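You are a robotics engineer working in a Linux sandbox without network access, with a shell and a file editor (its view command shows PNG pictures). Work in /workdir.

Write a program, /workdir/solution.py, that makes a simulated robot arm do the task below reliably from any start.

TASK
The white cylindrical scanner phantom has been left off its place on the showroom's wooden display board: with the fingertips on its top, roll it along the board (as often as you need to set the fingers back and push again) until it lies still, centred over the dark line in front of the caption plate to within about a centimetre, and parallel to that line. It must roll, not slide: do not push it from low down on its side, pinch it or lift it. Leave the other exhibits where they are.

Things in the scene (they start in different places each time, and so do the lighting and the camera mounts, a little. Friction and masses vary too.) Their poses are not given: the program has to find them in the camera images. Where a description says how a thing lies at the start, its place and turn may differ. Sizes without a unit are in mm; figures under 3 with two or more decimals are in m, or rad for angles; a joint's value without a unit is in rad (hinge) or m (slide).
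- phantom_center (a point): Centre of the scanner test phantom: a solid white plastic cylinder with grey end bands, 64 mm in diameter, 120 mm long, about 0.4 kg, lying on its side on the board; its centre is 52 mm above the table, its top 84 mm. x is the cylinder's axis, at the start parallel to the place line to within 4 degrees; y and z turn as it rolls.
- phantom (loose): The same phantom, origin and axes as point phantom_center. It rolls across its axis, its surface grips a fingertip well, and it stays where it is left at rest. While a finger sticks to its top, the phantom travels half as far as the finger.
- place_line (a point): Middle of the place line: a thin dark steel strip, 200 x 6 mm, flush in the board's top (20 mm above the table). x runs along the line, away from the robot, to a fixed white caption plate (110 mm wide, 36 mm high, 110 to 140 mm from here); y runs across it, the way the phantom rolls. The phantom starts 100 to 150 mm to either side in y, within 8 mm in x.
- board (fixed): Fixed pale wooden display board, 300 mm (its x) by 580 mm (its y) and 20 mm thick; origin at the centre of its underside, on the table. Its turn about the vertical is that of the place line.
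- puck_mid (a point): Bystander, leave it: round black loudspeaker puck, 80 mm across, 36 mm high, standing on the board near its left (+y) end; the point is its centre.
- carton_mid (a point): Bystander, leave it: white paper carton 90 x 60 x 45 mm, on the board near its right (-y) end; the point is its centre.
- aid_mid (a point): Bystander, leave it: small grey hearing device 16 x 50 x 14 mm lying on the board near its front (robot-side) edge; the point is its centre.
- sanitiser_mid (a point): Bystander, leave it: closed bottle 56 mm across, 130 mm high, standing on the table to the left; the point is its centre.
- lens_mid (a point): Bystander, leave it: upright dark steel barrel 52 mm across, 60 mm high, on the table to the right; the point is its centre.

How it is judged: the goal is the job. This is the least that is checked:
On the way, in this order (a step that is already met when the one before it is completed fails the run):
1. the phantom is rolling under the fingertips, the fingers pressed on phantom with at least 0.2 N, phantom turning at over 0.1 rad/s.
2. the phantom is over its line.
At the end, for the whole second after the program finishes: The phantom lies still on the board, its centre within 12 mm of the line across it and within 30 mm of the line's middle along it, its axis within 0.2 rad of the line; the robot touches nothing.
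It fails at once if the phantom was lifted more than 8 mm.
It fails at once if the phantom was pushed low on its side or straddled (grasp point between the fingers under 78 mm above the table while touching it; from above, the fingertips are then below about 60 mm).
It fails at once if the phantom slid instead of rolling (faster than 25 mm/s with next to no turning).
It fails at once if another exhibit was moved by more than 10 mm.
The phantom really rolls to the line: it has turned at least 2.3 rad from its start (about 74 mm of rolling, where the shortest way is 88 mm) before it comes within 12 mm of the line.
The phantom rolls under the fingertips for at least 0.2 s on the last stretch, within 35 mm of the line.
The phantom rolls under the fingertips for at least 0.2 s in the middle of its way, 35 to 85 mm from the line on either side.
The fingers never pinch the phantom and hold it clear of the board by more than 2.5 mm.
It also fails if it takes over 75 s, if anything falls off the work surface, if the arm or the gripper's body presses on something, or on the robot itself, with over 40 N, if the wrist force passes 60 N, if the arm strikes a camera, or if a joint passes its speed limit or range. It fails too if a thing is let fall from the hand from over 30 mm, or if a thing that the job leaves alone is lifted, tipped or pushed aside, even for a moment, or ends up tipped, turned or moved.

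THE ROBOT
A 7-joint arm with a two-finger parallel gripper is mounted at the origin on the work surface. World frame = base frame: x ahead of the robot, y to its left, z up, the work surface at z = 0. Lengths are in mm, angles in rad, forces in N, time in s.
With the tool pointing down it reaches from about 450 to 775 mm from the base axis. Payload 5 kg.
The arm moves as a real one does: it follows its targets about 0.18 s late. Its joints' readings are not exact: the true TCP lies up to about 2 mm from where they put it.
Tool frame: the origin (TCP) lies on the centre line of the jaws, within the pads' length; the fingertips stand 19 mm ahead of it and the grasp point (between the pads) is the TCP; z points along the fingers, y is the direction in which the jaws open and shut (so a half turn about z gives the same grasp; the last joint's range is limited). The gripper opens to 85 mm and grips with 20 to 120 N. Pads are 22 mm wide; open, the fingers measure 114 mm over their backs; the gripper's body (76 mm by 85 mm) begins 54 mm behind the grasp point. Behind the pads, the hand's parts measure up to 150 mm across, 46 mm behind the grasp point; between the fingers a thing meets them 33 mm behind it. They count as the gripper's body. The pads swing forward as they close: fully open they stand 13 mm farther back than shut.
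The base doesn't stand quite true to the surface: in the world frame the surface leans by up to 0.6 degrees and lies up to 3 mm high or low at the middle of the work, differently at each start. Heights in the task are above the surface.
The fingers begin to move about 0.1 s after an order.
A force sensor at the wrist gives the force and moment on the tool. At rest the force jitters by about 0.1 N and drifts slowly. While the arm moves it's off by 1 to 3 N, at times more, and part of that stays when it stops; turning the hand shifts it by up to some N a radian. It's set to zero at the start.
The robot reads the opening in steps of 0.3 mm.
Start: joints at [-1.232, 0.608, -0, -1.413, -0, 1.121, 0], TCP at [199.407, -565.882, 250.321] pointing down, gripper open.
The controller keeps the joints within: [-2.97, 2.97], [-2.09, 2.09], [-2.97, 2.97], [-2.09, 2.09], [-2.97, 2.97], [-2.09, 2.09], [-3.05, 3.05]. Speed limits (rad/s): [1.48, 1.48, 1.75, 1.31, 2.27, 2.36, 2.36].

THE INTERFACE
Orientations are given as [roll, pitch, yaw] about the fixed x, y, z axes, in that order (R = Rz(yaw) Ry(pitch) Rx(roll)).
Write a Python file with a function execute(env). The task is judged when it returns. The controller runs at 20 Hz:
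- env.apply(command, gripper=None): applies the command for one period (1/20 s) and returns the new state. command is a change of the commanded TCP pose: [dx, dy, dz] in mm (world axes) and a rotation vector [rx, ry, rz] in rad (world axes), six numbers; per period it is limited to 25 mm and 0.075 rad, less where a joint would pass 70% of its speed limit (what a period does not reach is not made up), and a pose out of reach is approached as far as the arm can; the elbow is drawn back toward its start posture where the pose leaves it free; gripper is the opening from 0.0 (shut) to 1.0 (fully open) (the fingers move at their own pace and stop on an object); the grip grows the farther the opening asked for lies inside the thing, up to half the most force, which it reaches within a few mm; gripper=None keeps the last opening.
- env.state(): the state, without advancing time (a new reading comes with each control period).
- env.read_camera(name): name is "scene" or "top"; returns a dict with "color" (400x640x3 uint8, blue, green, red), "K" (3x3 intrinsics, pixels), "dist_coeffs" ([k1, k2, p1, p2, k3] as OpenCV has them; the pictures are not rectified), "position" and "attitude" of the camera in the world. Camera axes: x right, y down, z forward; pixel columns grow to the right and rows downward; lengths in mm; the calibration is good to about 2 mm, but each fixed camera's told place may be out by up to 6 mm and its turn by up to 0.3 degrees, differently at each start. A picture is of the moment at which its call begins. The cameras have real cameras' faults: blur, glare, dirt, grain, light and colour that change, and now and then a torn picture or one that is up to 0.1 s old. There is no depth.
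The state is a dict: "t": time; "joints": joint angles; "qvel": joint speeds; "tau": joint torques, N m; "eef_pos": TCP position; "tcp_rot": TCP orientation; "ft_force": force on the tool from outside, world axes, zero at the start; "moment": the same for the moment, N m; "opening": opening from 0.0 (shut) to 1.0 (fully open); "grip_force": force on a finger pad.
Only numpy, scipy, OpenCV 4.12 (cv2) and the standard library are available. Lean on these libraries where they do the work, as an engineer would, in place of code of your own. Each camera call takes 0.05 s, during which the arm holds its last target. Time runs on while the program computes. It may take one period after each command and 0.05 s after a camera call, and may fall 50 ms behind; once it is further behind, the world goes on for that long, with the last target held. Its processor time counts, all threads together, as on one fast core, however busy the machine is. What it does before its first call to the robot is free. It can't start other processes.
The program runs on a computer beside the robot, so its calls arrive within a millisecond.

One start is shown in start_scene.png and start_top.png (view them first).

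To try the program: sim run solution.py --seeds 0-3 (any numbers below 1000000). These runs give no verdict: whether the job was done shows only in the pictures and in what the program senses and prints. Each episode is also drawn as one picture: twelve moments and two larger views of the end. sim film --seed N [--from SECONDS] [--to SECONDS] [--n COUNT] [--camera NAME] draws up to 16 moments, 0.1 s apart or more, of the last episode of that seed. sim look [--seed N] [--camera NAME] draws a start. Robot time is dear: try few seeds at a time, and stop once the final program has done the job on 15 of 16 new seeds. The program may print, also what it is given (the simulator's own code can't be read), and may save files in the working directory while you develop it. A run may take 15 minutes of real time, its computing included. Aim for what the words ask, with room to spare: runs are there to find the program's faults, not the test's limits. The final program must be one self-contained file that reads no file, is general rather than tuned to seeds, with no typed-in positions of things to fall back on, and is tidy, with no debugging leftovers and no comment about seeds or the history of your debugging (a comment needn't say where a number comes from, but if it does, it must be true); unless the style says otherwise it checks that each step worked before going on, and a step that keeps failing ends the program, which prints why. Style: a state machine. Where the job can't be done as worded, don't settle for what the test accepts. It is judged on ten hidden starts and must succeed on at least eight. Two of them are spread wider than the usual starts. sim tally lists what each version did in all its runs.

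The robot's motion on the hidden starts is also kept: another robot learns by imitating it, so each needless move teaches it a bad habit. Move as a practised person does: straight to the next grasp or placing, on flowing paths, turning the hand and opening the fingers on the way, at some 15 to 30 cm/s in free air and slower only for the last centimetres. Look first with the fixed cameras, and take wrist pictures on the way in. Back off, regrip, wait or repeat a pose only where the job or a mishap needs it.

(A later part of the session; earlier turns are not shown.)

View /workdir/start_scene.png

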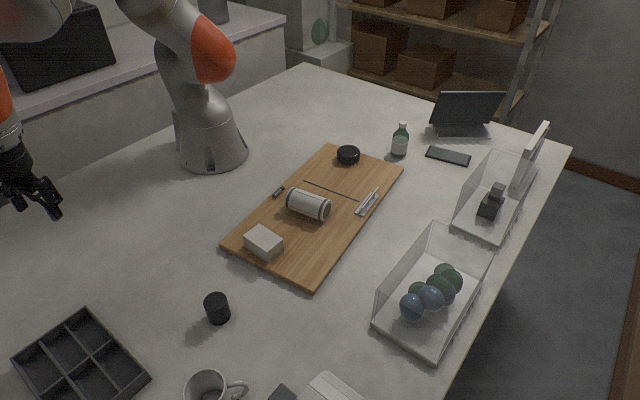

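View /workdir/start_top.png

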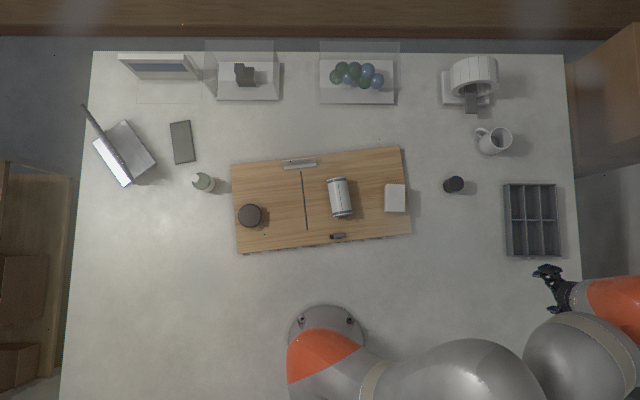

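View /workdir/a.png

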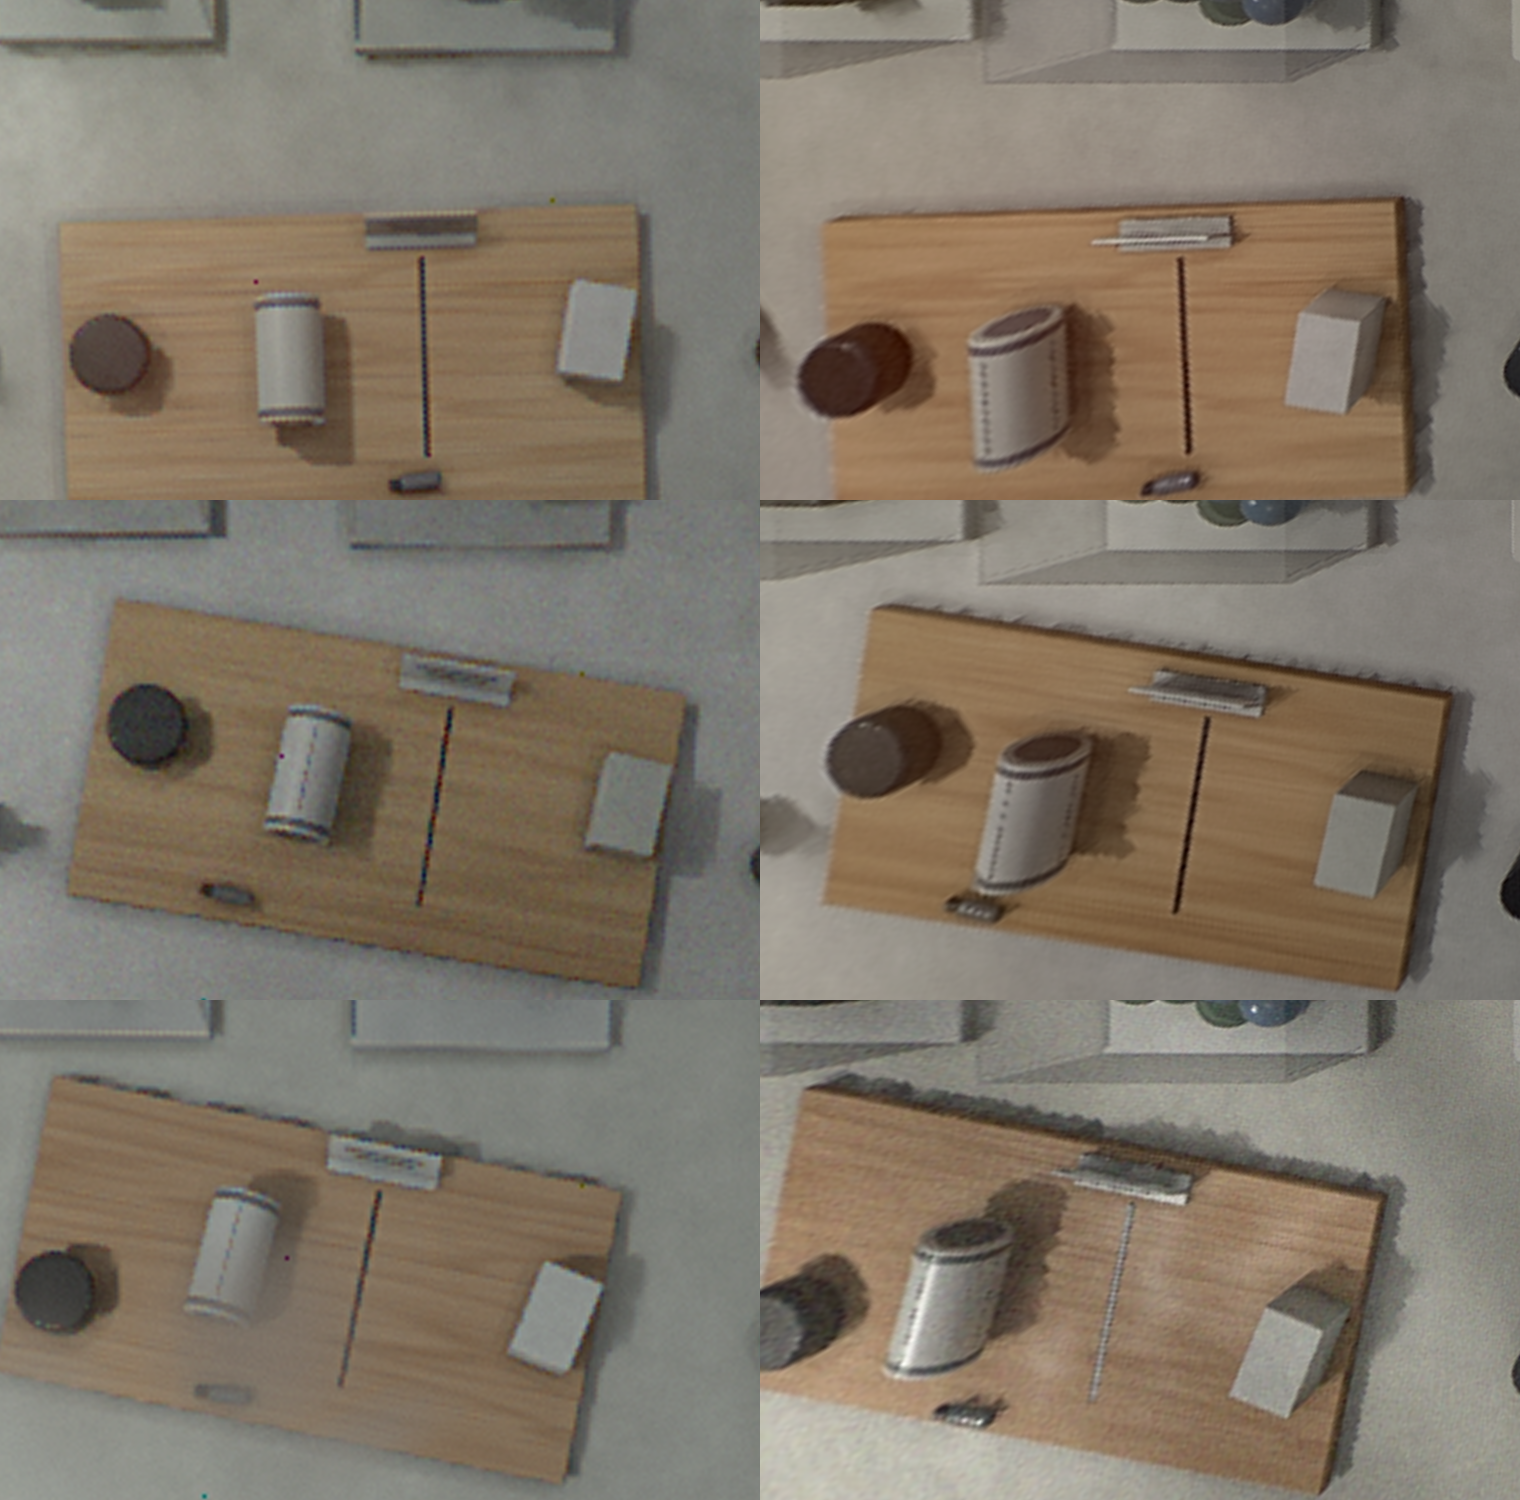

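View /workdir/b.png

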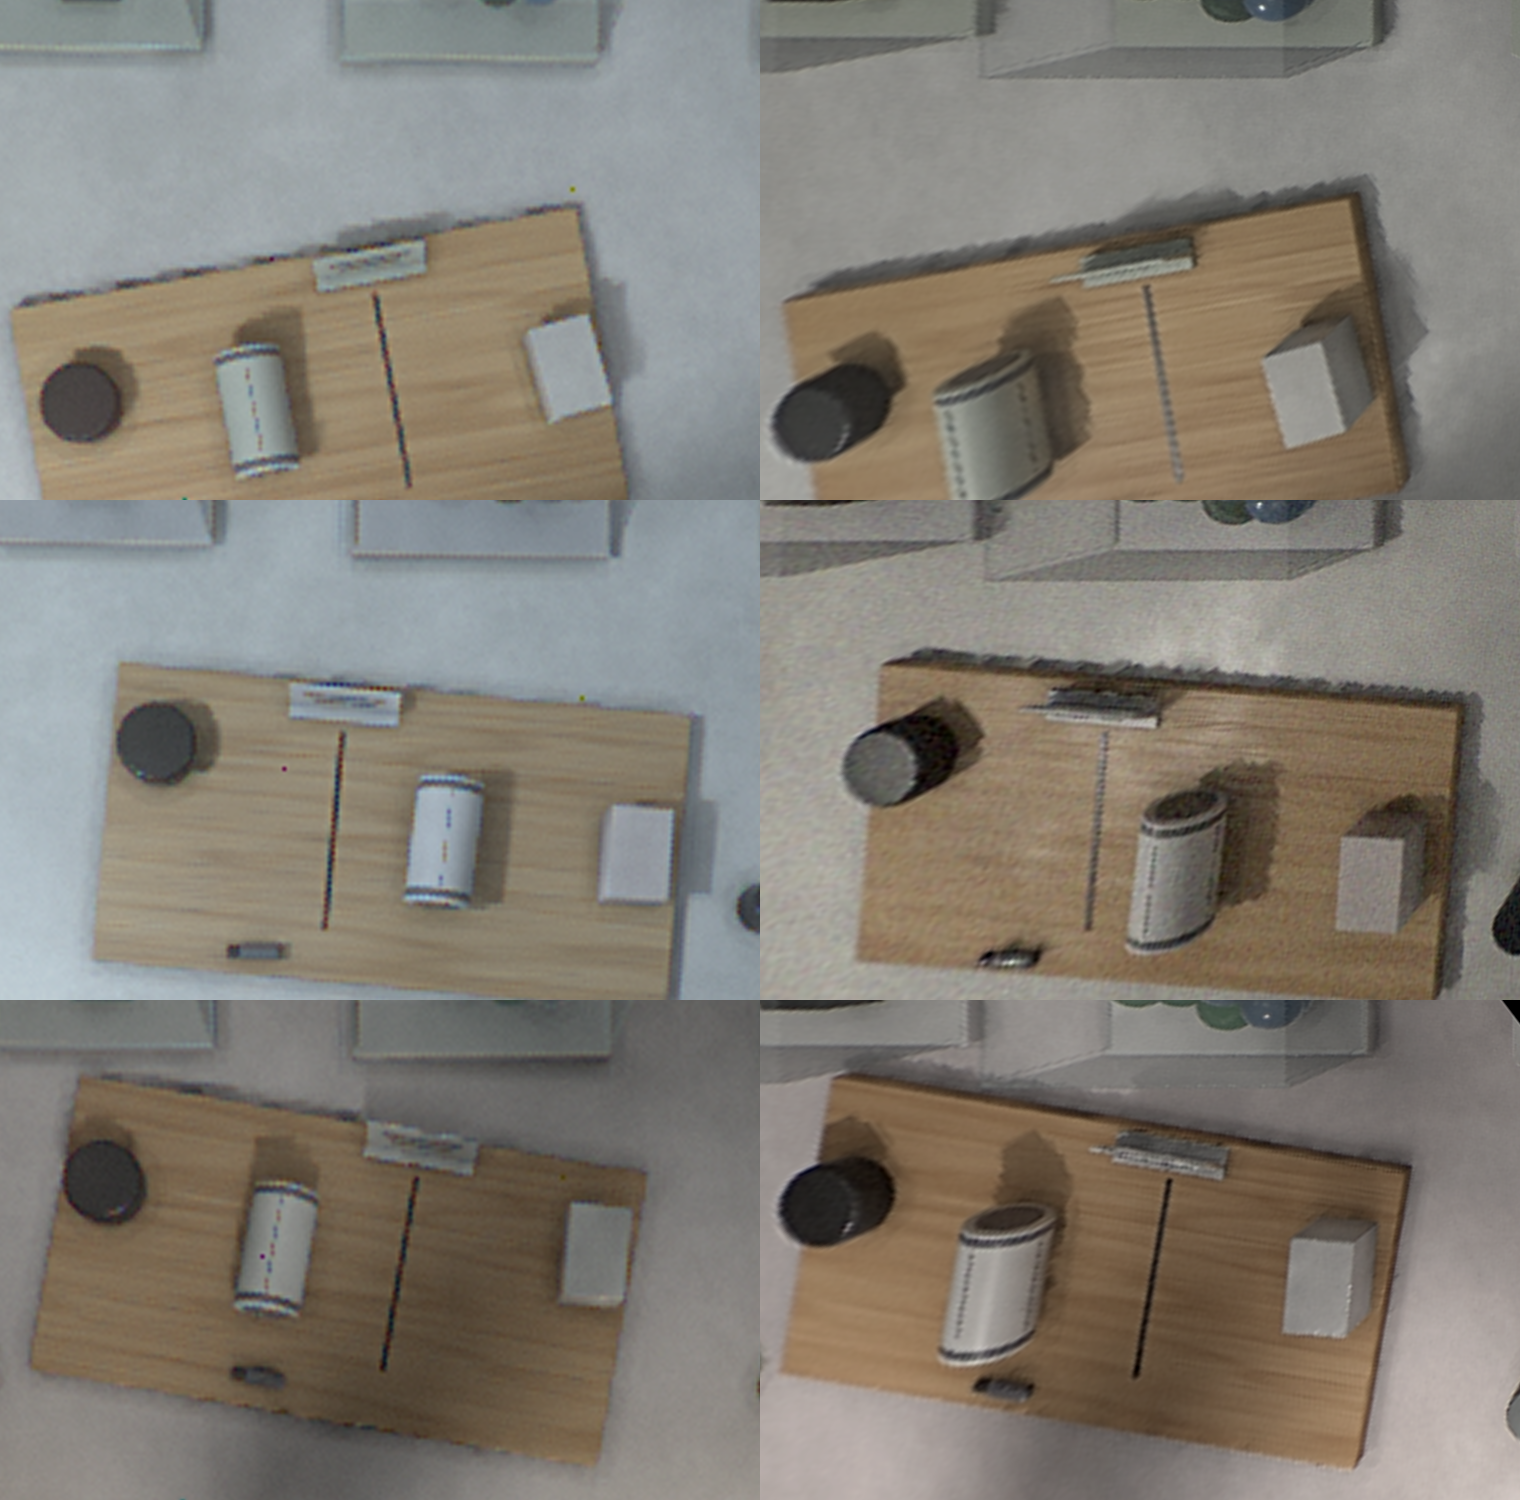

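```bash
cd /workdir; cat > vision.py <<'E'
import cv2
import numpy as np
from scipy.ndimage import map_coordinates
from scipy.spatial.transform import Rotation

cv2.setNumThreads(1)

RADIUS, LENGTH = 32.0, 120.0            # phantom
BOARD_TOP, BOARD_SIZE = 20.0, (300.0, 580.0)
LINE_LENGTH = 200.0


class Failure(Exception):
    """A step did not work; the text says why."""


def grid(*axes):
    """All combinations of the axes' values, one per row."""
    return np.stack(np.meshgrid(*axes, indexing="ij"), -1).reshape(-1, len(axes))


def place(pose, along, across):
    """World x, y of points given in the plane frame pose = (x, y, yaw)."""
    x, y, yaw = pose
    c, s = np.cos(yaw), np.sin(yaw)
    return x + c * along - s * across, y + s * along + c * across


def climb(score, start, steps, rounds):
    """Maximise a batched score over three parameters on ever finer grids."""
    best, steps = np.asarray(start, float), np.asarray(steps, float)
    pattern = grid(*[np.arange(-2, 3)] * 3)
    for _ in range(rounds):
        trials = best + pattern * steps
        values = score(trials)
        best, steps = trials[np.argmax(values)], steps / 2
    return best, values.max()


class Camera:
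    """A fixed camera. Everything is found by how wood-coloured the picture is: the board is,
    even in shadow, while line, phantom and hand are neutral."""

    def __init__(self, env, name):
        self.env, self.name = env, name
        self.line = None                # (x, y, yaw) of the place line as this camera sees it

    def shoot(self, count):
        """Take pictures; their median drops a torn one and lessens the grain."""
        shots = [self.env.read_camera(self.name) for _ in range(count)]
        self.K, self.dist = np.asarray(shots[0]["K"]), np.asarray(shots[0]["dist_coeffs"])
        self.position = np.asarray(shots[0]["position"], float)
        self.rotation = Rotation.from_euler("xyz", shots[0]["attitude"]).as_matrix()
        pictures = [shot["color"] for shot in shots]
        if count == 3:
            a, b, c = pictures
            pictures = [np.maximum(np.minimum(a, b), np.minimum(np.maximum(a, b), c))]
        self.colour = cv2.GaussianBlur(pictures[0].astype(np.float32), (0, 0), 0.7)

    def project(self, x, y, z):
        """Pixel column and row of world points."""
        q = (np.stack(np.broadcast_arrays(x, y, z), -1) - self.position) @ self.rotation
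        a, b = q[..., 0] / q[..., 2], q[..., 1] / q[..., 2]
        k1, k2, p1, p2, k3 = self.dist
        r2 = a * a + b * b
        radial = 1 + r2 * (k1 + r2 * (k2 + r2 * k3))
        u = a * radial + 2 * p1 * a * b + p2 * (r2 + 2 * a * a)
        v = b * radial + 2 * p2 * a * b + p1 * (r2 + 2 * b * b)
        return self.K[0, 0] * u + self.K[0, 2], self.K[1, 1] * v + self.K[1, 2]

    def plan_view(self, picture, x, y):
        """The picture's values on a mesh of points in the plane of the board's top."""
        u, v = self.project(x, y, BOARD_TOP)
        return cv2.remap(picture, u.astype(np.float32), v.astype(np.float32), cv2.INTER_LINEAR,
                         borderMode=cv2.BORDER_REPLICATE)

    def wood_at(self, u, v):
        return map_coordinates(self.wood, [v, u], order=1, mode="nearest")

    def find_board(self):
        """Rough pose of the board: the board-sized rectangle that covers the most wood colour."""
        step = 5.0
        x, y = np.meshgrid(np.arange(150, 950, step), np.arange(-600, 600, step), indexing="ij")
        view = self.plan_view(self.colour, x, y) + 1
        warmth = np.log(view[..., 2] / view[..., 0])
        warmth -= np.median(warmth)
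        vote = np.clip(warmth / 0.12 - 1, -1, 1)
        size = tuple(int(side / step) for side in BOARD_SIZE[::-1])
        middle = (x.shape[1] / 2, x.shape[0] / 2)
        found = []
        for degrees in np.arange(-40, 41, 2.0):
            turn = cv2.getRotationMatrix2D(middle, degrees, 1)
            turned = cv2.warpAffine(vote, turn, x.shape[::-1], borderValue=-1)
            _, cover, _, at = cv2.minMaxLoc(cv2.blur(turned, size))
            column, row = cv2.invertAffineTransform(turn) @ [*at, 1]
            found.append((cover, x[0, 0] + row * step, y[0, 0] + column * step, np.radians(degrees)))
        cover, *pose = max(found)
        if cover < 0.2:
            raise Failure(f"the {self.name} camera shows no board")
        return pose

    def measure_wood(self, board):
        """Make the wood picture: 1 on the lit board, 0 on neutral things."""
        along, across = np.meshgrid(np.arange(-200, 201, 10.0), np.arange(-340, 341, 10.0))
        view = self.plan_view(self.colour, *place(board, along, across)) + 1
        table = view[(abs(along) > 175) | (abs(across) > 315)]
        top = view[(abs(along) < 130) & (abs(across) < 270)]
        weights = np.array([-np.median(table[:, 2] / table[:, 0]), 0, 1])
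        self.wood = self.colour @ (weights / np.median(top @ weights)).astype(np.float32)

    def find_line(self, board):
        """Find the place line: a 200 mm long narrow gap in the wood colour, across the board."""
        def ridge(lines, along):
            pose = lines.T[:, :, None]
            left, mid, right = (self.wood_at(*self.project(*place(pose, along, side), BOARD_TOP))
                                for side in (-9.0, 0.0, 9.0))
            return np.clip(np.minimum(left, right) - mid, -0.1, 1.0)

        def lines(shifts):
            return np.column_stack([*place(board, shifts[:, 0], shifts[:, 1]), board[2] + shifts[:, 2]])

        along = np.linspace(-0.45, 0.45, 16) * LINE_LENGTH
        trials = grid([0.0], np.arange(-180, 181, 2.0), np.radians(np.arange(-4, 4.1, 1.0)))
        best = trials[np.argmax(np.percentile(ridge(lines(trials), along), 30, axis=1))]
        along = np.linspace(-0.5, 0.5, 51) * LINE_LENGTH
        best, strength = climb(lambda t: ridge(lines(t), along).mean(1), best, (4, 1, 0.008), 3)
        if strength < 0.1:
            raise Failure(f"the {self.name} camera shows no place line")
        self.line = lines(best[None])[0]
        return strength

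    def outline(self, poses):
        """Pixels along the phantom's silhouette, and their outward normals, for poses
        (along, across, turn) relative to the line."""
        x, y = place(self.line, poses[:, :1], poses[:, 1:2])
        frame = x, y, self.line[2] + poses[:, 2:]
        height = BOARD_TOP + RADIUS
        c, s = np.cos(frame[2]), np.sin(frame[2])
        dx, dy, dz = self.position[0] - x, self.position[1] - y, self.position[2] - height
        facing = np.arctan2(c * dy - s * dx, dz)    # angle round the axis that faces the camera
        near = np.sign(c * dx + s * dy) * LENGTH / 2
        side = np.linspace(-0.9, 0.9, 14) + 0 * near
        arc = np.linspace(-1.1, 1.1, 7) + 0 * near
        pieces = [(side * near, facing + np.pi / 2 + 0 * side), (side * near, facing - np.pi / 2 + 0 * side),
                  (-near + 0 * arc, facing + arc), (near + 0 * arc, facing + np.pi + arc)]
        centre = np.stack(self.project(x, y, height), -1)
        points, normals = [], []
        for along, angle in pieces:
            pixels = np.stack(self.project(*place(frame, along, RADIUS * np.sin(angle)),
                                           height + RADIUS * np.cos(angle)), -1)
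            normal = np.gradient(pixels, axis=1)[..., ::-1] * (1, -1)
            normal /= np.linalg.norm(normal, axis=-1, keepdims=True)
            points.append(pixels)
            normals.append(normal * np.sign(np.sum(normal * (pixels - centre), -1, keepdims=True)))
        return np.concatenate(points, 1), np.concatenate(normals, 1)

    def phantom_score(self, poses, reach=1.2):
        """How well each pose has wood just outside its silhouette and none just inside."""
        points, normals = self.outline(poses)
        outside, inside = (self.wood_at(*np.moveaxis(points + d * normals, -1, 0)) for d in (reach, -reach))
        return np.tanh(outside - inside).mean(1)


def find_phantom(cameras, across):
    """Phantom pose (along, across, turn) relative to the line, and its score, from candidates across."""
    def score(poses, reach=1.2):
        return np.mean([camera.phantom_score(poses, reach) for camera in cameras], axis=0)

    trials = grid([-12.0, 0.0, 12.0], across, [0.0])
    return climb(score, trials[np.argmax(score(trials, 3.0))], (4, 2, 0.04), 4)
E
cat > tv.py <<'E'
import pickle,time,sys,glob
from vision import *
class Env:
    def __init__(s,d): s.d=d;s.i=0
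    def read_camera(s,n): s.i+=1; return s.d[n][s.i%3]
def draw(c,p,sz=70,z=4):
    im=cv2.resize(np.clip(c.colour*1.3,0,255).astype(np.uint8),None,fx=z,fy=z,interpolation=cv2.INTER_CUBIC)
    pts=c.outline(np.array([p]))[0][0]
    l=np.stack(c.project(*place(c.line,np.linspace(-100,100,5),0),20.),-1)
    for q in list(pts)+list(l): cv2.circle(im,tuple(int(round(v)) for v in (q+.5)*z-.5),1,(0,255,0),-1)
    m=(pts.mean(0)+l.mean(0))/2*z
    return cv2.getRectSubPix(im,(sz*z*3//2,sz*z*5//4),tuple(map(float,m)))
if __name__=='__main__':
  np.set_printoptions(precision=3,suppress=True)
  ims=[]
  for f in sys.argv[1:]:
    e=Env(pickle.load(open(f,'rb')));t=time.process_time()
    cs=[Camera(e,n) for n in('top','scene')]
    for c in cs:c.shoot(3)
    b=cs[0].find_board();st=[]
    for c in cs: c.measure_wood(b);st.append(c.find_line(b))
    ac=np.arange(-200,201,4.)
    p,s=find_phantom(cs,ac);t=time.process_time()-t
    print(f,'t%.2f'%t,np.array(b),np.array(st),cs[0].line,cs[1].line-cs[0].line);print('    ',p,'%.2f'%s,*[(q[0],round(q[1],2)) for q in (find_phantom([c],ac) for c in cs)])
    ims+=[np.hstack([draw(c,p) for c in cs])]
  if len(ims)%2: ims.append(ims[0]*0)
  cv2.imwrite('a.png',np.vstack([np.hstack(ims[i:i+2]) for i in range(0,len(ims),2)]))
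E
python3 tv.py data/s?.pkl
```

View /workdir/a.png

```text
data/s0.pkl t0.15 [488.99   27.888  -0.035] [0.871 0.177] [484.487 -43.749   0.015] [11.975 -0.918  0.029]
     [ -1.   131.     0.02] 0.43 (array([  3.   , 131.   ,   0.025]), np.float32(0.46)) (array([ -4.  , 132.5 ,   0.01]), np.float32(0.45))
Traceback (most recent call last):
  File "/workdir/tv.py", line 21, in <module>
    for c in cs: c.measure_wood(b);st.append(c.find_line(b))
                                             ~~~~~~~~~~~^^^
  File "/workdir/vision.py", line 128, in find_line
    raise Failure(f"the {self.name} camera shows no place line")
vision.Failure: the top camera shows no place line
```

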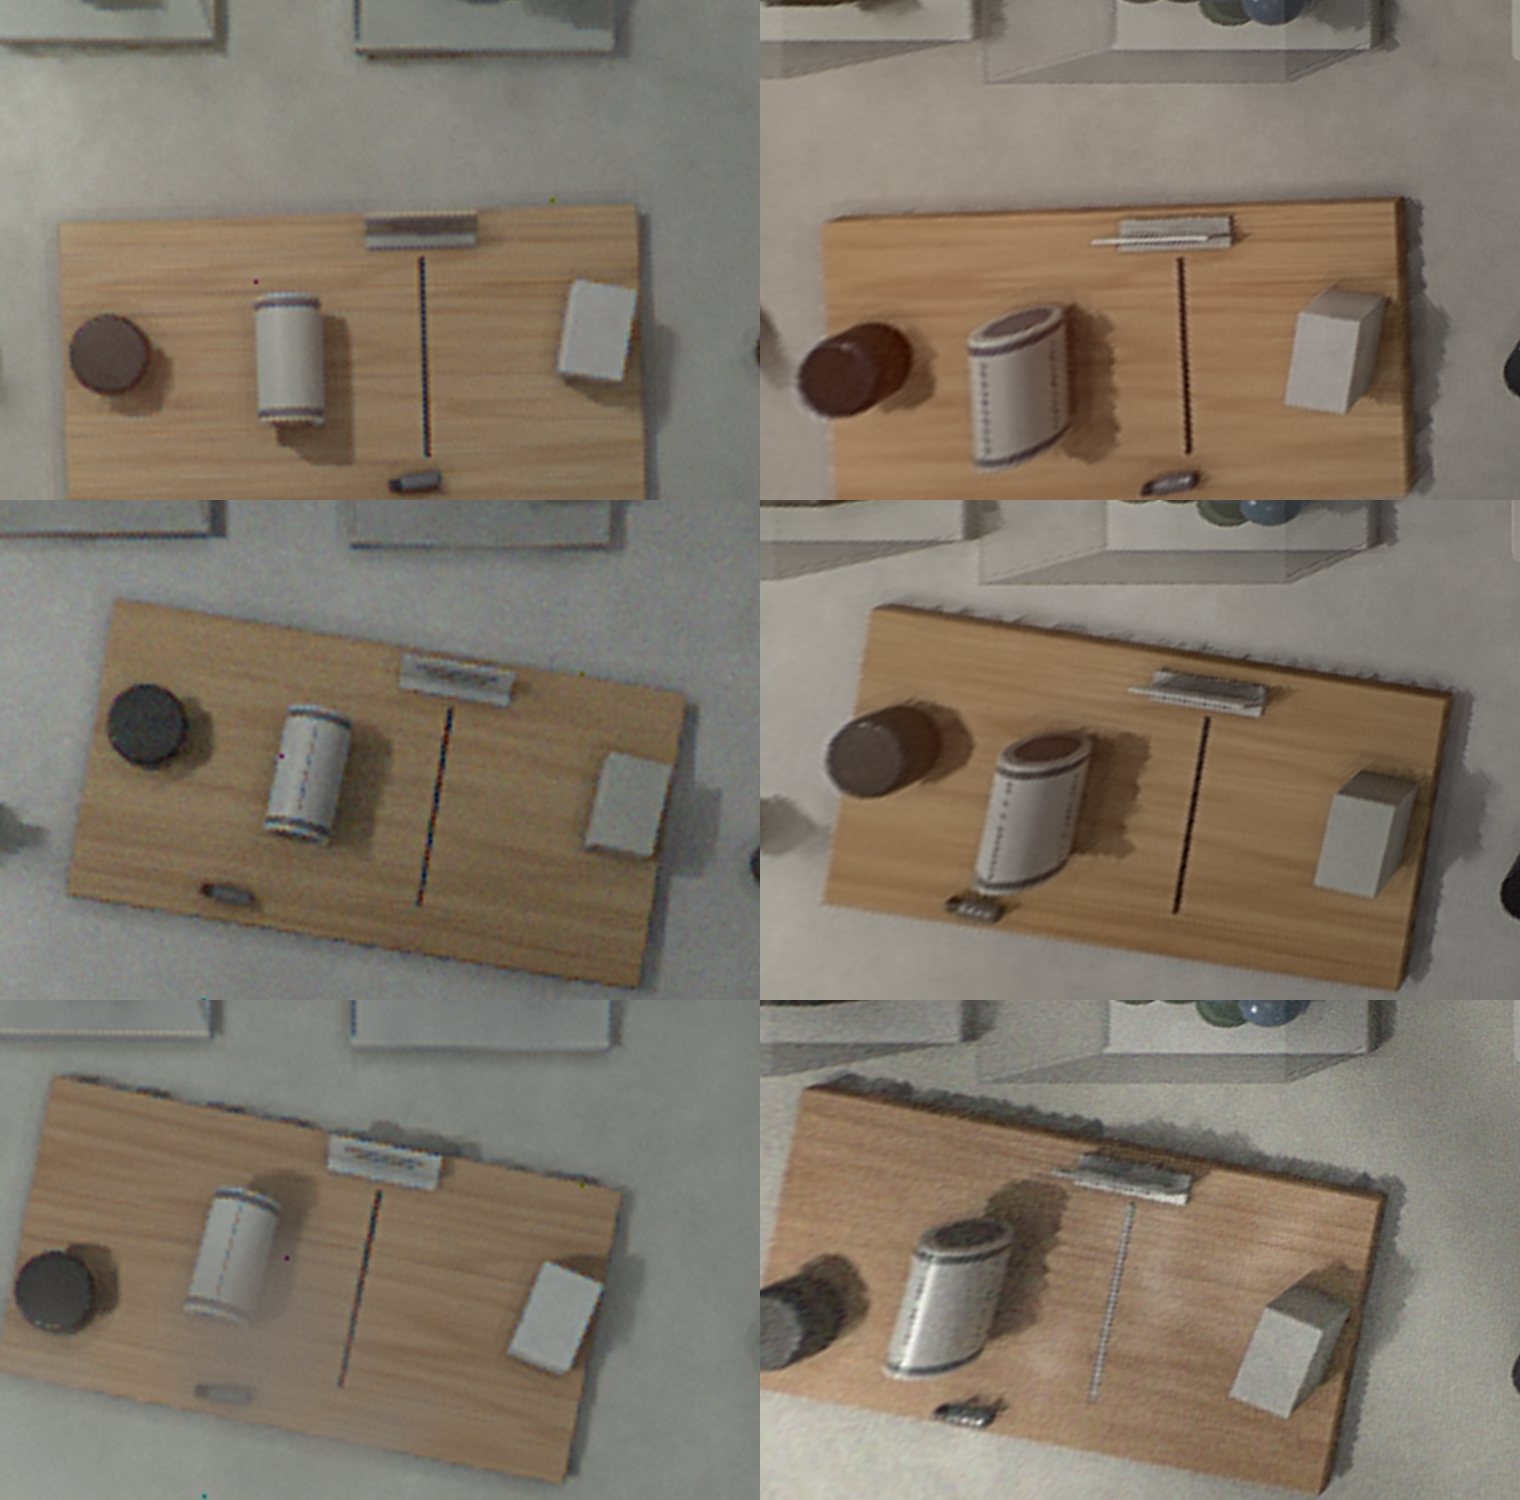

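```bash
cd /workdir; sed -i 's/np.radians(degrees)))/-np.radians(degrees)))/' vision.py; python3 tv.py data/s?.pkl
cat > tw.py <<'E'
from tv import *
rows=[]
for f in sys.argv[1:]:
    e=Env(pickle.load(open(f,'rb')))
    cs=[Camera(e,n) for n in('top','scene')]
    for c in cs:c.shoot(3)
    b=cs[0].find_board();r=[]
    X,Y=np.meshgrid(np.arange(750,300,-1.6),np.arange(380,-380,-1.6),indexing='ij')
    for c in cs: c.measure_wood(b); r.append(np.clip(c.plan_view(c.wood,X,Y)*140+60,0,255))
    rows.append(np.hstack(r))
cv2.imwrite('b.png',np.vstack([np.hstack(rows[i:i+2]) for i in range(0,len(rows),2)]))
E
python3 tw.py data/s?.pkl
```

View /workdir/a.png

View /workdir/b.png

```text
data/s0.pkl t0.20 [488.99   27.888   0.035] [0.892 0.179] [493.492 -43.749   0.017] [ 3.033 -0.895  0.029]
     [ -4.5   131.5     0.025] 0.45 (array([  0.  , 131.25,   0.02]), np.float32(0.46)) (array([ -3.5 , 132.  ,   0.01]), np.float32(0.44))
data/s1.pkl t0.09 [560.716   3.188  -0.175] [0.488 0.327] [543.534 -53.947  -0.173] [-6.72   2.2    0.012]
     [  3.5  127.25  -0.04] 0.47 (array([  4.5 , 127.25,  -0.04]), np.float32(0.53)) (array([  1.5 , 128.25,  -0.05]), np.float32(0.41))
data/s2.pkl t0.09 [570.484  72.322  -0.209] [0.376 0.665] [561.525  20.553  -0.205] [-11.676   7.594   0.008]
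     [ -2.    126.     -0.055] 0.42 (array([  0.   , 125.75 ,  -0.055]), np.float32(0.39)) (array([ -4.5  , 128.25 ,  -0.045]), np.float32(0.47))
data/s3.pkl t0.13 [447.475  63.156   0.175] [0.522 0.476] [455.749 -12.557   0.177] [11.845 -9.589 -0.006]
     [  1.5   134.25    0.005] 0.41 (array([  4.   , 134.5  ,   0.005]), np.float32(0.51)) (array([ -3.   , 135.   ,   0.005]), np.float32(0.37))
data/s4.pkl t0.10 [513.624 -11.259  -0.105] [0.399 0.481] [522.748  46.855  -0.077] [-3.323 -2.919 -0.015]
     [ -10.    -109.5     -0.045] 0.53 (array([ -11.  , -109.75,   -0.05]), np.float32(0.59)) (array([  -7.  , -109.75,   -0.03]), np.float32(0.49))
data/s5.pkl t0.10 [583.303  44.899  -0.175] [0.442 0.454] [581.95  -20.357  -0.177] [-9.834  7.573  0.004]
     [ -9.5  122.    -0.01] 0.58 (array([-12.  , 121.25,   0.  ]), np.float32(0.63)) (array([ -7.5  , 122.75 ,  -0.005]), np.float32(0.57))
[ WARN:0@0.832] global loadsave.cpp:1063 imwrite_ Unsupported depth image for selected encoder is fallbacked to CV_8U.
```

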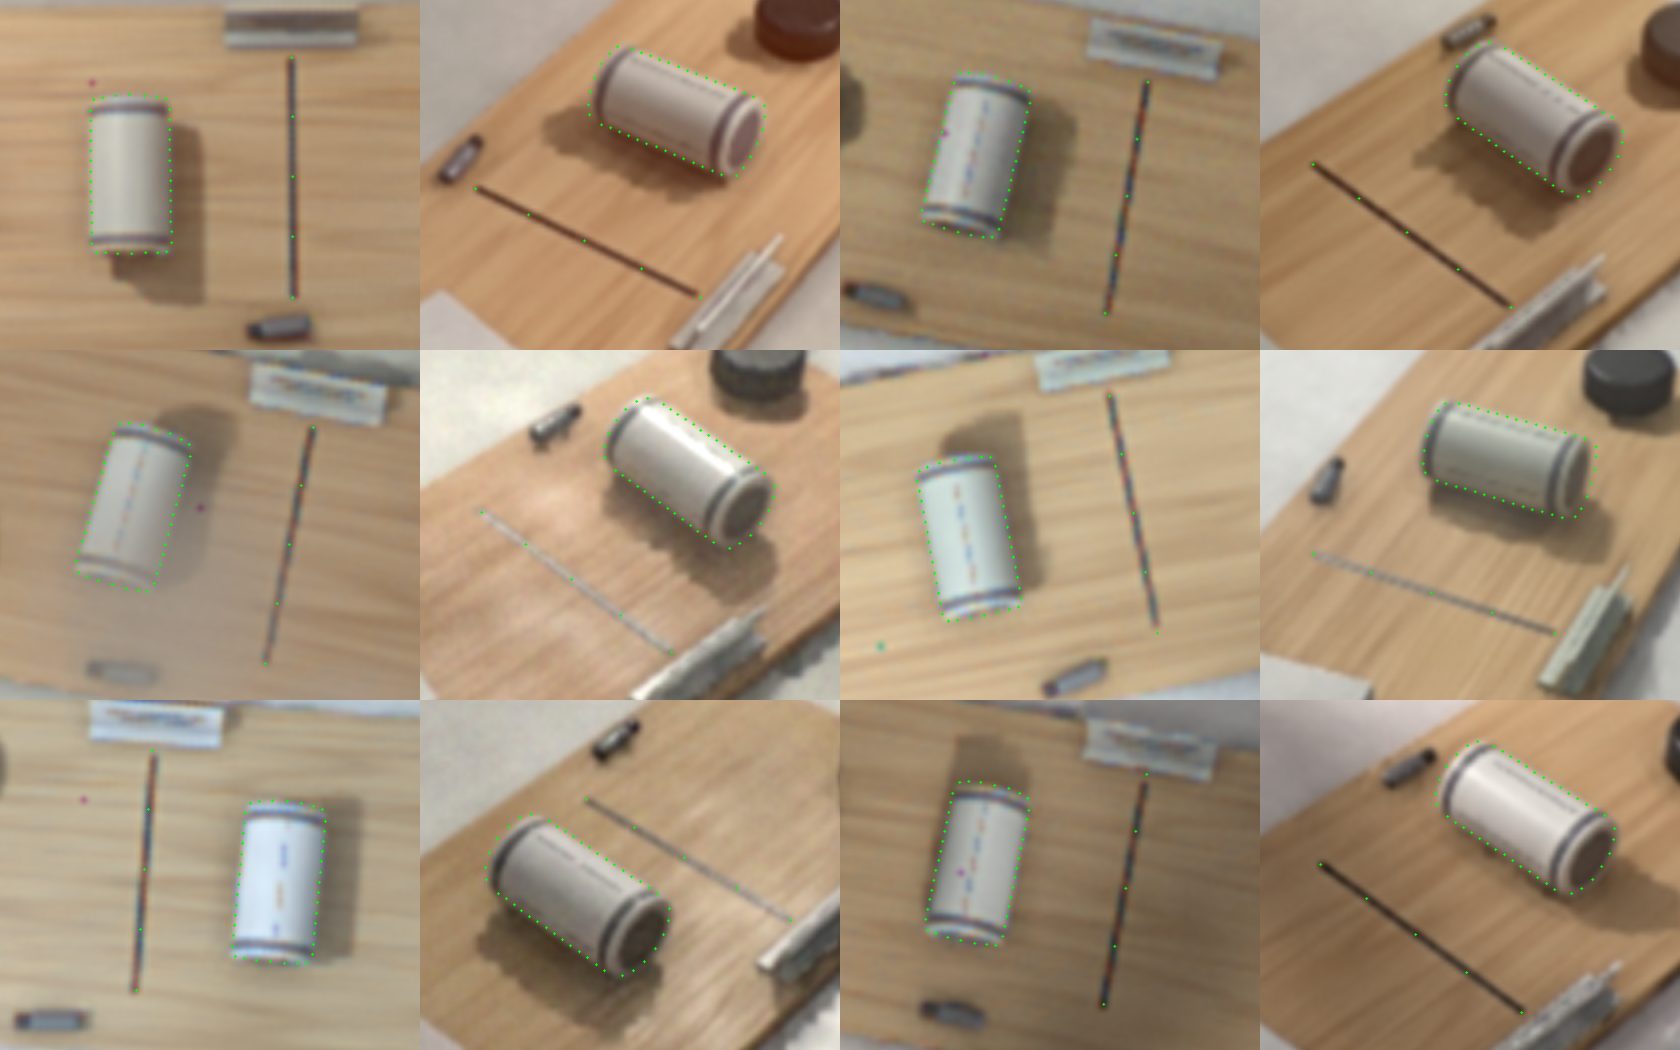

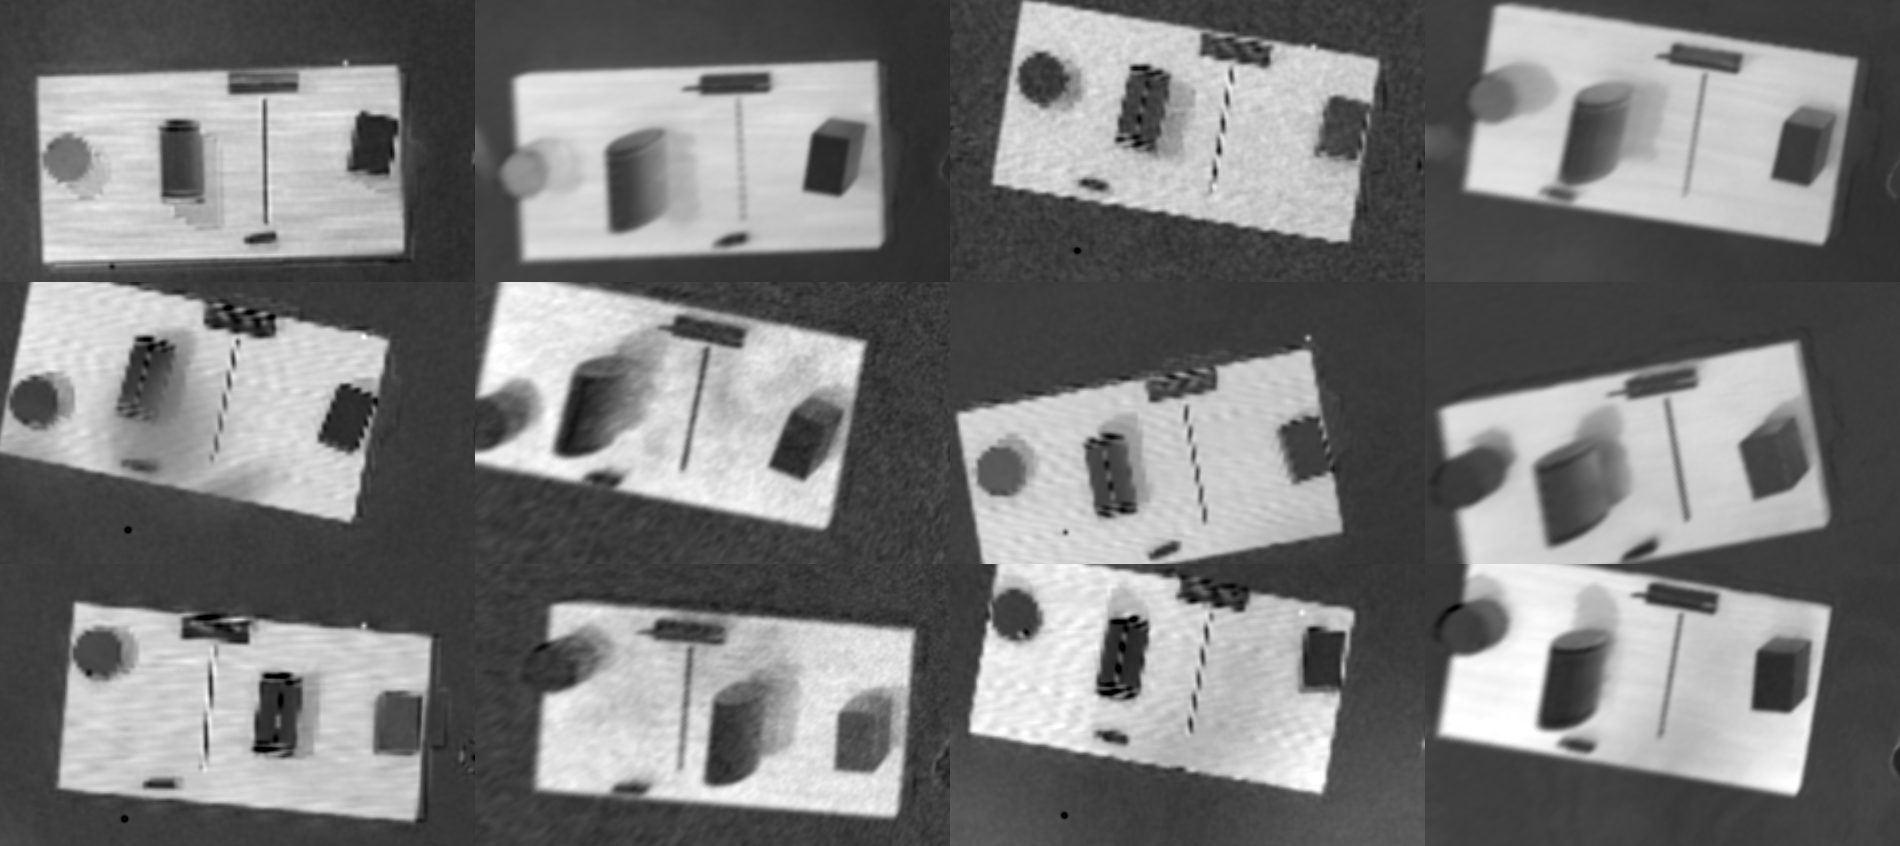

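```bash
cd /workdir; python3 - <<'E'
s=open('vision.py').read()
s=s.replace('''        self.wood = self.colour @ (weights / np.median(top @ weights)).astype(np.float32)
''','''        self.wood = self.colour @ (weights / np.median(top @ weights)).astype(np.float32)
        grey = np.array([0.25, 0.5, 0.25])
        self.light = self.colour @ (grey / np.median(top @ grey)).astype(np.float32)
''')
s=s.replace('''    def wood_at(self, u, v):
        return map_coordinates(self.wood, [v, u], order=1, mode="nearest")

''','')
s=s.replace('''class Camera:''','''def sample(picture, u, v):
    return map_coordinates(picture, [v, u], order=1, mode="nearest")


class Camera:''')
s=s.replace('self.wood_at(*self.project','sample(picture, *self.project').replace('self.wood_at(*np','sample(self.wood, *np')
s=s.replace('''        def ridge(lines''','''        picture = 0.4 * self.wood + self.light

        def ridge(lines''')
open('vision.py','w').write(s)
E
python3 tv.py data/s?.pkl
cat > exp1.py <<'E'
import pickle
exec(open('/workdir/vision.py').read())
def execute(env):
    cs=[Camera(env,n) for n in('top','scene')]
    for c in cs:c.shoot(3)
    b=cs[0].find_board()
    for c in cs: c.measure_wood(b);c.find_line(b)
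    p,s=find_phantom(cs,np.arange(-200,201,4.))
    line=.5*(cs[0].line+cs[1].line)
    c0=np.array([*place(line,p[0],p[1]),0]);yaw=line[2]+p[2]
    d=-np.sign(p[1])*np.array([-np.sin(yaw),np.cos(yaw),0]);up=np.array([0,0,1.])
    st=env.state();cmd=st['eef_pos'].copy();log=[];ims=[]
    def go(t,g=None,rz=0,tag=''):
        nonlocal cmd
        s=env.apply([*(t-cmd),0,0,rz],g);cmd=np.array(t);log.append((tag,cmd.copy(),s));return s
    def mv(t,n,g=None,tag=''):
        a=cmd.copy()
        for k in range(1,n+1): s=go(a+(t-a)*(1-np.cos(np.pi*k/n))/2,g,tag=tag)
        return s
    pol=lambda q:np.array([np.hypot(q[0],q[1]),np.arctan2(q[1],q[0]),q[2]])
    a,e=pol(cmd),pol(c0+up*118);dy=yaw-np.pi/2-st['tcp_rot'][2];n=70;w0=0
    for k in range(1,n+1):
        w=(1-np.cos(np.pi*k/n))/2;q=a+(e-a)*w
        go(np.array([q[0]*np.cos(q[1]),q[0]*np.sin(q[1]),q[2]]),.55,dy*(w-w0),'fly');w0=w
    for g in (.55,0.):
        s=mv(cmd,10,g,'wait');f0=s['ft_force']
        while s['ft_force'][2]-f0[2]<14 and cmd[2]>85:
            s=go(cmd-up*(.5 if s['ft_force'][2]-f0[2]<1 else .15),tag='down')
        mv(cmd,8,tag='hold')
        ims.append([env.read_camera(n) for n in('top','scene')])
        mv(cmd+d*16,12,tag='fw');mv(cmd,6,tag='hold');mv(cmd-d*32,20,tag='bw');mv(cmd,6,tag='hold');mv(cmd+d*16,12,tag='fw')
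        mv(cmd+up*14,10,tag='up')
    pickle.dump((log,ims,c0,d),open('/workdir/data/e1.pkl','wb'))
E
sim run exp1.py --seeds 1
cat > p1.py <<'E'
import pickle,numpy as np,cv2
np.set_printoptions(precision=2,suppress=True,linewidth=200)
log,ims,c0,d=pickle.load(open('data/e1.pkl','rb'))
a=np.array([-d[1],d[0],0]);B=np.array([a,d,[0,0,1]])
for i,(t,c,s) in enumerate(log):
    if (i>55 and i%2==0) or i%8==0: print('%.2f'%s['t'],t,B@(c-c0),B@(s['eef_pos']-c0),B@s['ft_force'],B@s['moment']*1000,'%.3f'%s['opening'],'%.1f'%s['grip_force'])
cv2.imwrite('a.png',np.vstack([np.hstack([cv2.resize(c['color'][80:300,180:480],None,fx=3,fy=3,interpolation=2) for c in r]) for r in ims]))
E
python3 p1.py
```

View /workdir/a.png

```text
data/s0.pkl t0.13 [488.99   27.888   0.035] [0.748 0.502] [493.492 -43.749   0.017] [ 3.024 -0.645  0.027]
     [ -5.   131.25   0.02] 0.45 (array([  0.  , 131.25,   0.02]), np.float32(0.46)) (array([ -4.  , 132.  ,   0.01]), np.float32(0.44))
data/s1.pkl t0.13 [560.716   3.188  -0.175] [0.572 0.623] [544.432 -54.613  -0.165] [-4.62   2.592  0.003]
     [  2.   127.5   -0.05] 0.46 (array([  4.5 , 127.75,  -0.05]), np.float32(0.53)) (array([ -1.5  , 128.   ,  -0.045]), np.float32(0.41))
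data/s2.pkl t0.13 [570.484  72.322  -0.209] [0.433 0.257] [561.577  20.797  -0.2  ] [-10.854   6.652  -0.002]
     [ -2.   126.    -0.06] 0.41 (array([  0.5 , 125.5 ,  -0.06]), np.float32(0.39)) (array([ -6.5 , 128.75,  -0.04]), np.float32(0.47))
data/s3.pkl t0.14 [447.475  63.156   0.175] [0.522 0.328] [461.658 -11.515   0.179] [  5.98  -10.877  -0.006]
     [ -2.  134.5   0. ] 0.44 (array([ -1.5, 134.5,   0. ]), np.float32(0.51)) (array([ -2.5  , 135.25 ,   0.005]), np.float32(0.37))
data/s4.pkl t0.12 [513.624 -11.259  -0.105] [0.544 0.366] [520.707  46.567  -0.089] [-1.282 -2.63   0.004]
     [  -7.5   -109.5     -0.035] 0.54 (array([  -7.5  , -109.5  ,   -0.035]), np.float32(0.59)) (array([  -7.5 , -109.5 ,   -0.04]), np.float32(0.49))
data/s5.pkl t0.12 [583.303  44.899  -0.175] [0.496 0.567] [578.055 -19.417  -0.173] [-5.895  6.878  0.   ]
     [ -7.5   121.5    -0.005] 0.60 (array([ -7.5  , 121.25 ,  -0.005]), np.float32(0.63)) (array([ -7.5  , 122.5  ,  -0.005]), np.float32(0.57))
seed 1: stopped at 6.69 s: the force at the wrist passed 60 N (6.69 s)
  peaks (forces smoothed over 0.04 s; joint_speed as a share of its limit): {'wrist_N': 60.06, 'joint_speed': 0.43}
seed 1 drawn, picture: /workdir/pics/film_7_1.png
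1 run
Traceback (most recent call last):
  File "/workdir/p1.py", line 3, in <module>
    log,ims,c0,d=pickle.load(open('data/e1.pkl','rb'))
                             ~~~~^^^^^^^^^^^^^^^^^^^^
FileNotFoundError: [Errno 2] No such file or directory: 'data/e1.pkl'
```

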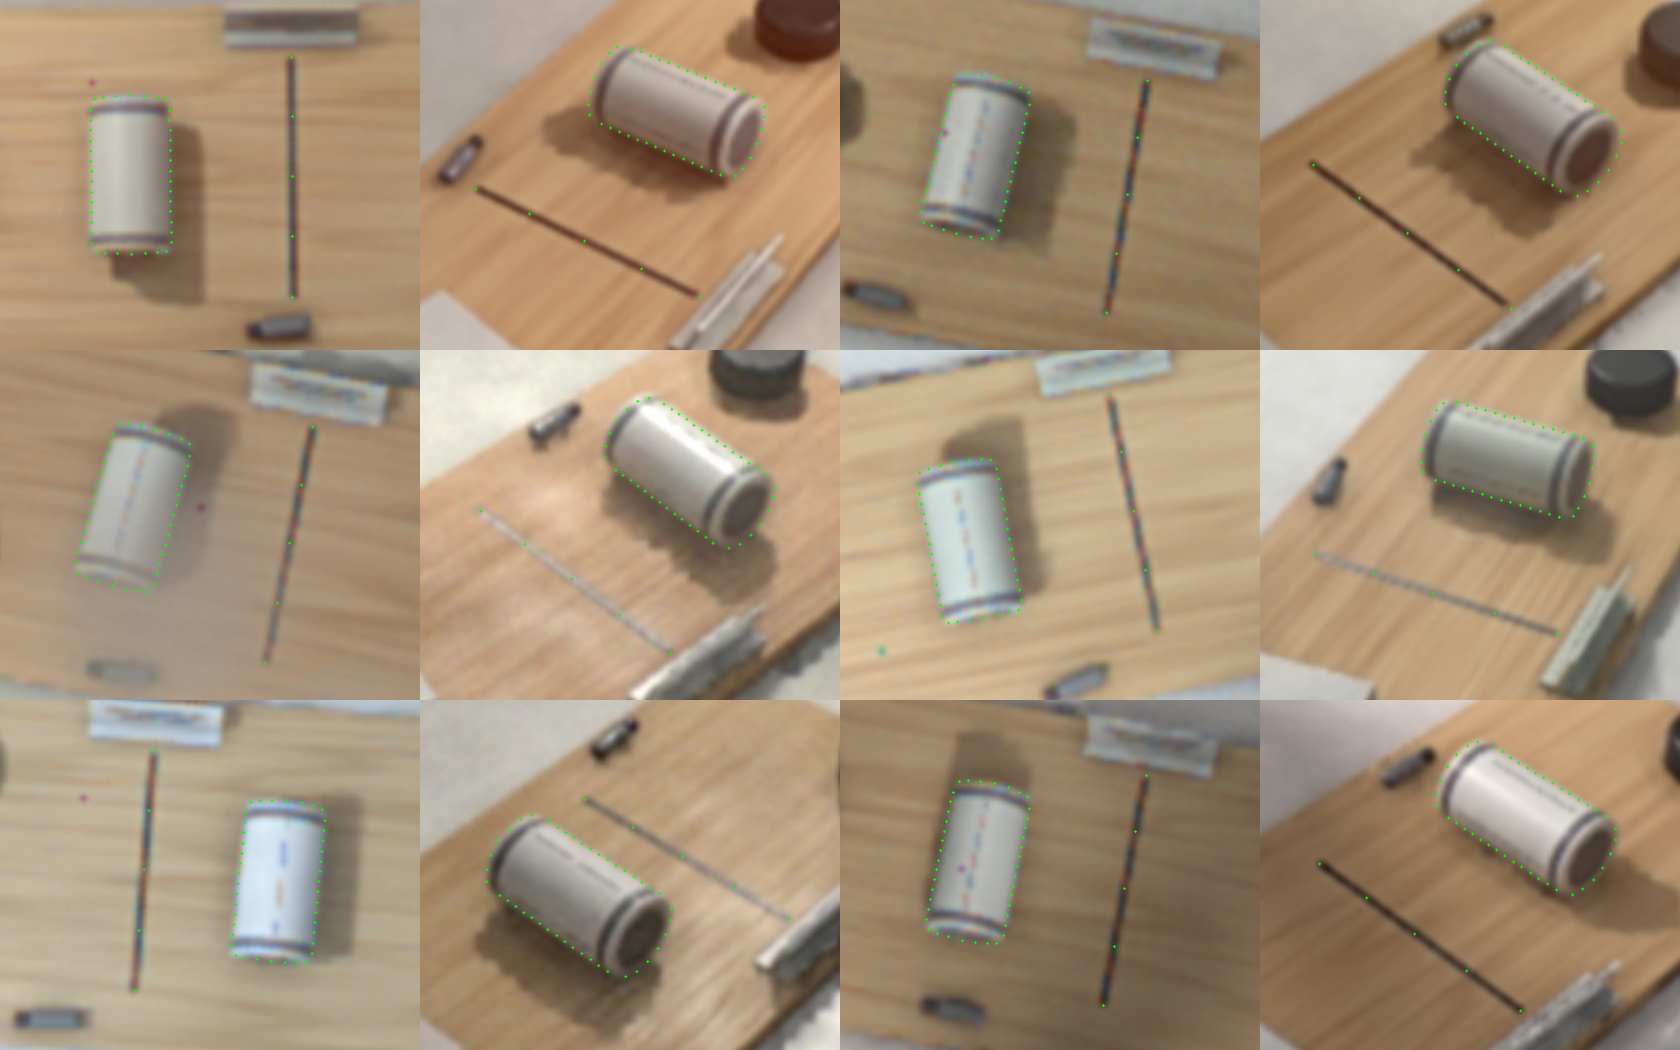

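View /workdir/pics/film_7_1.png

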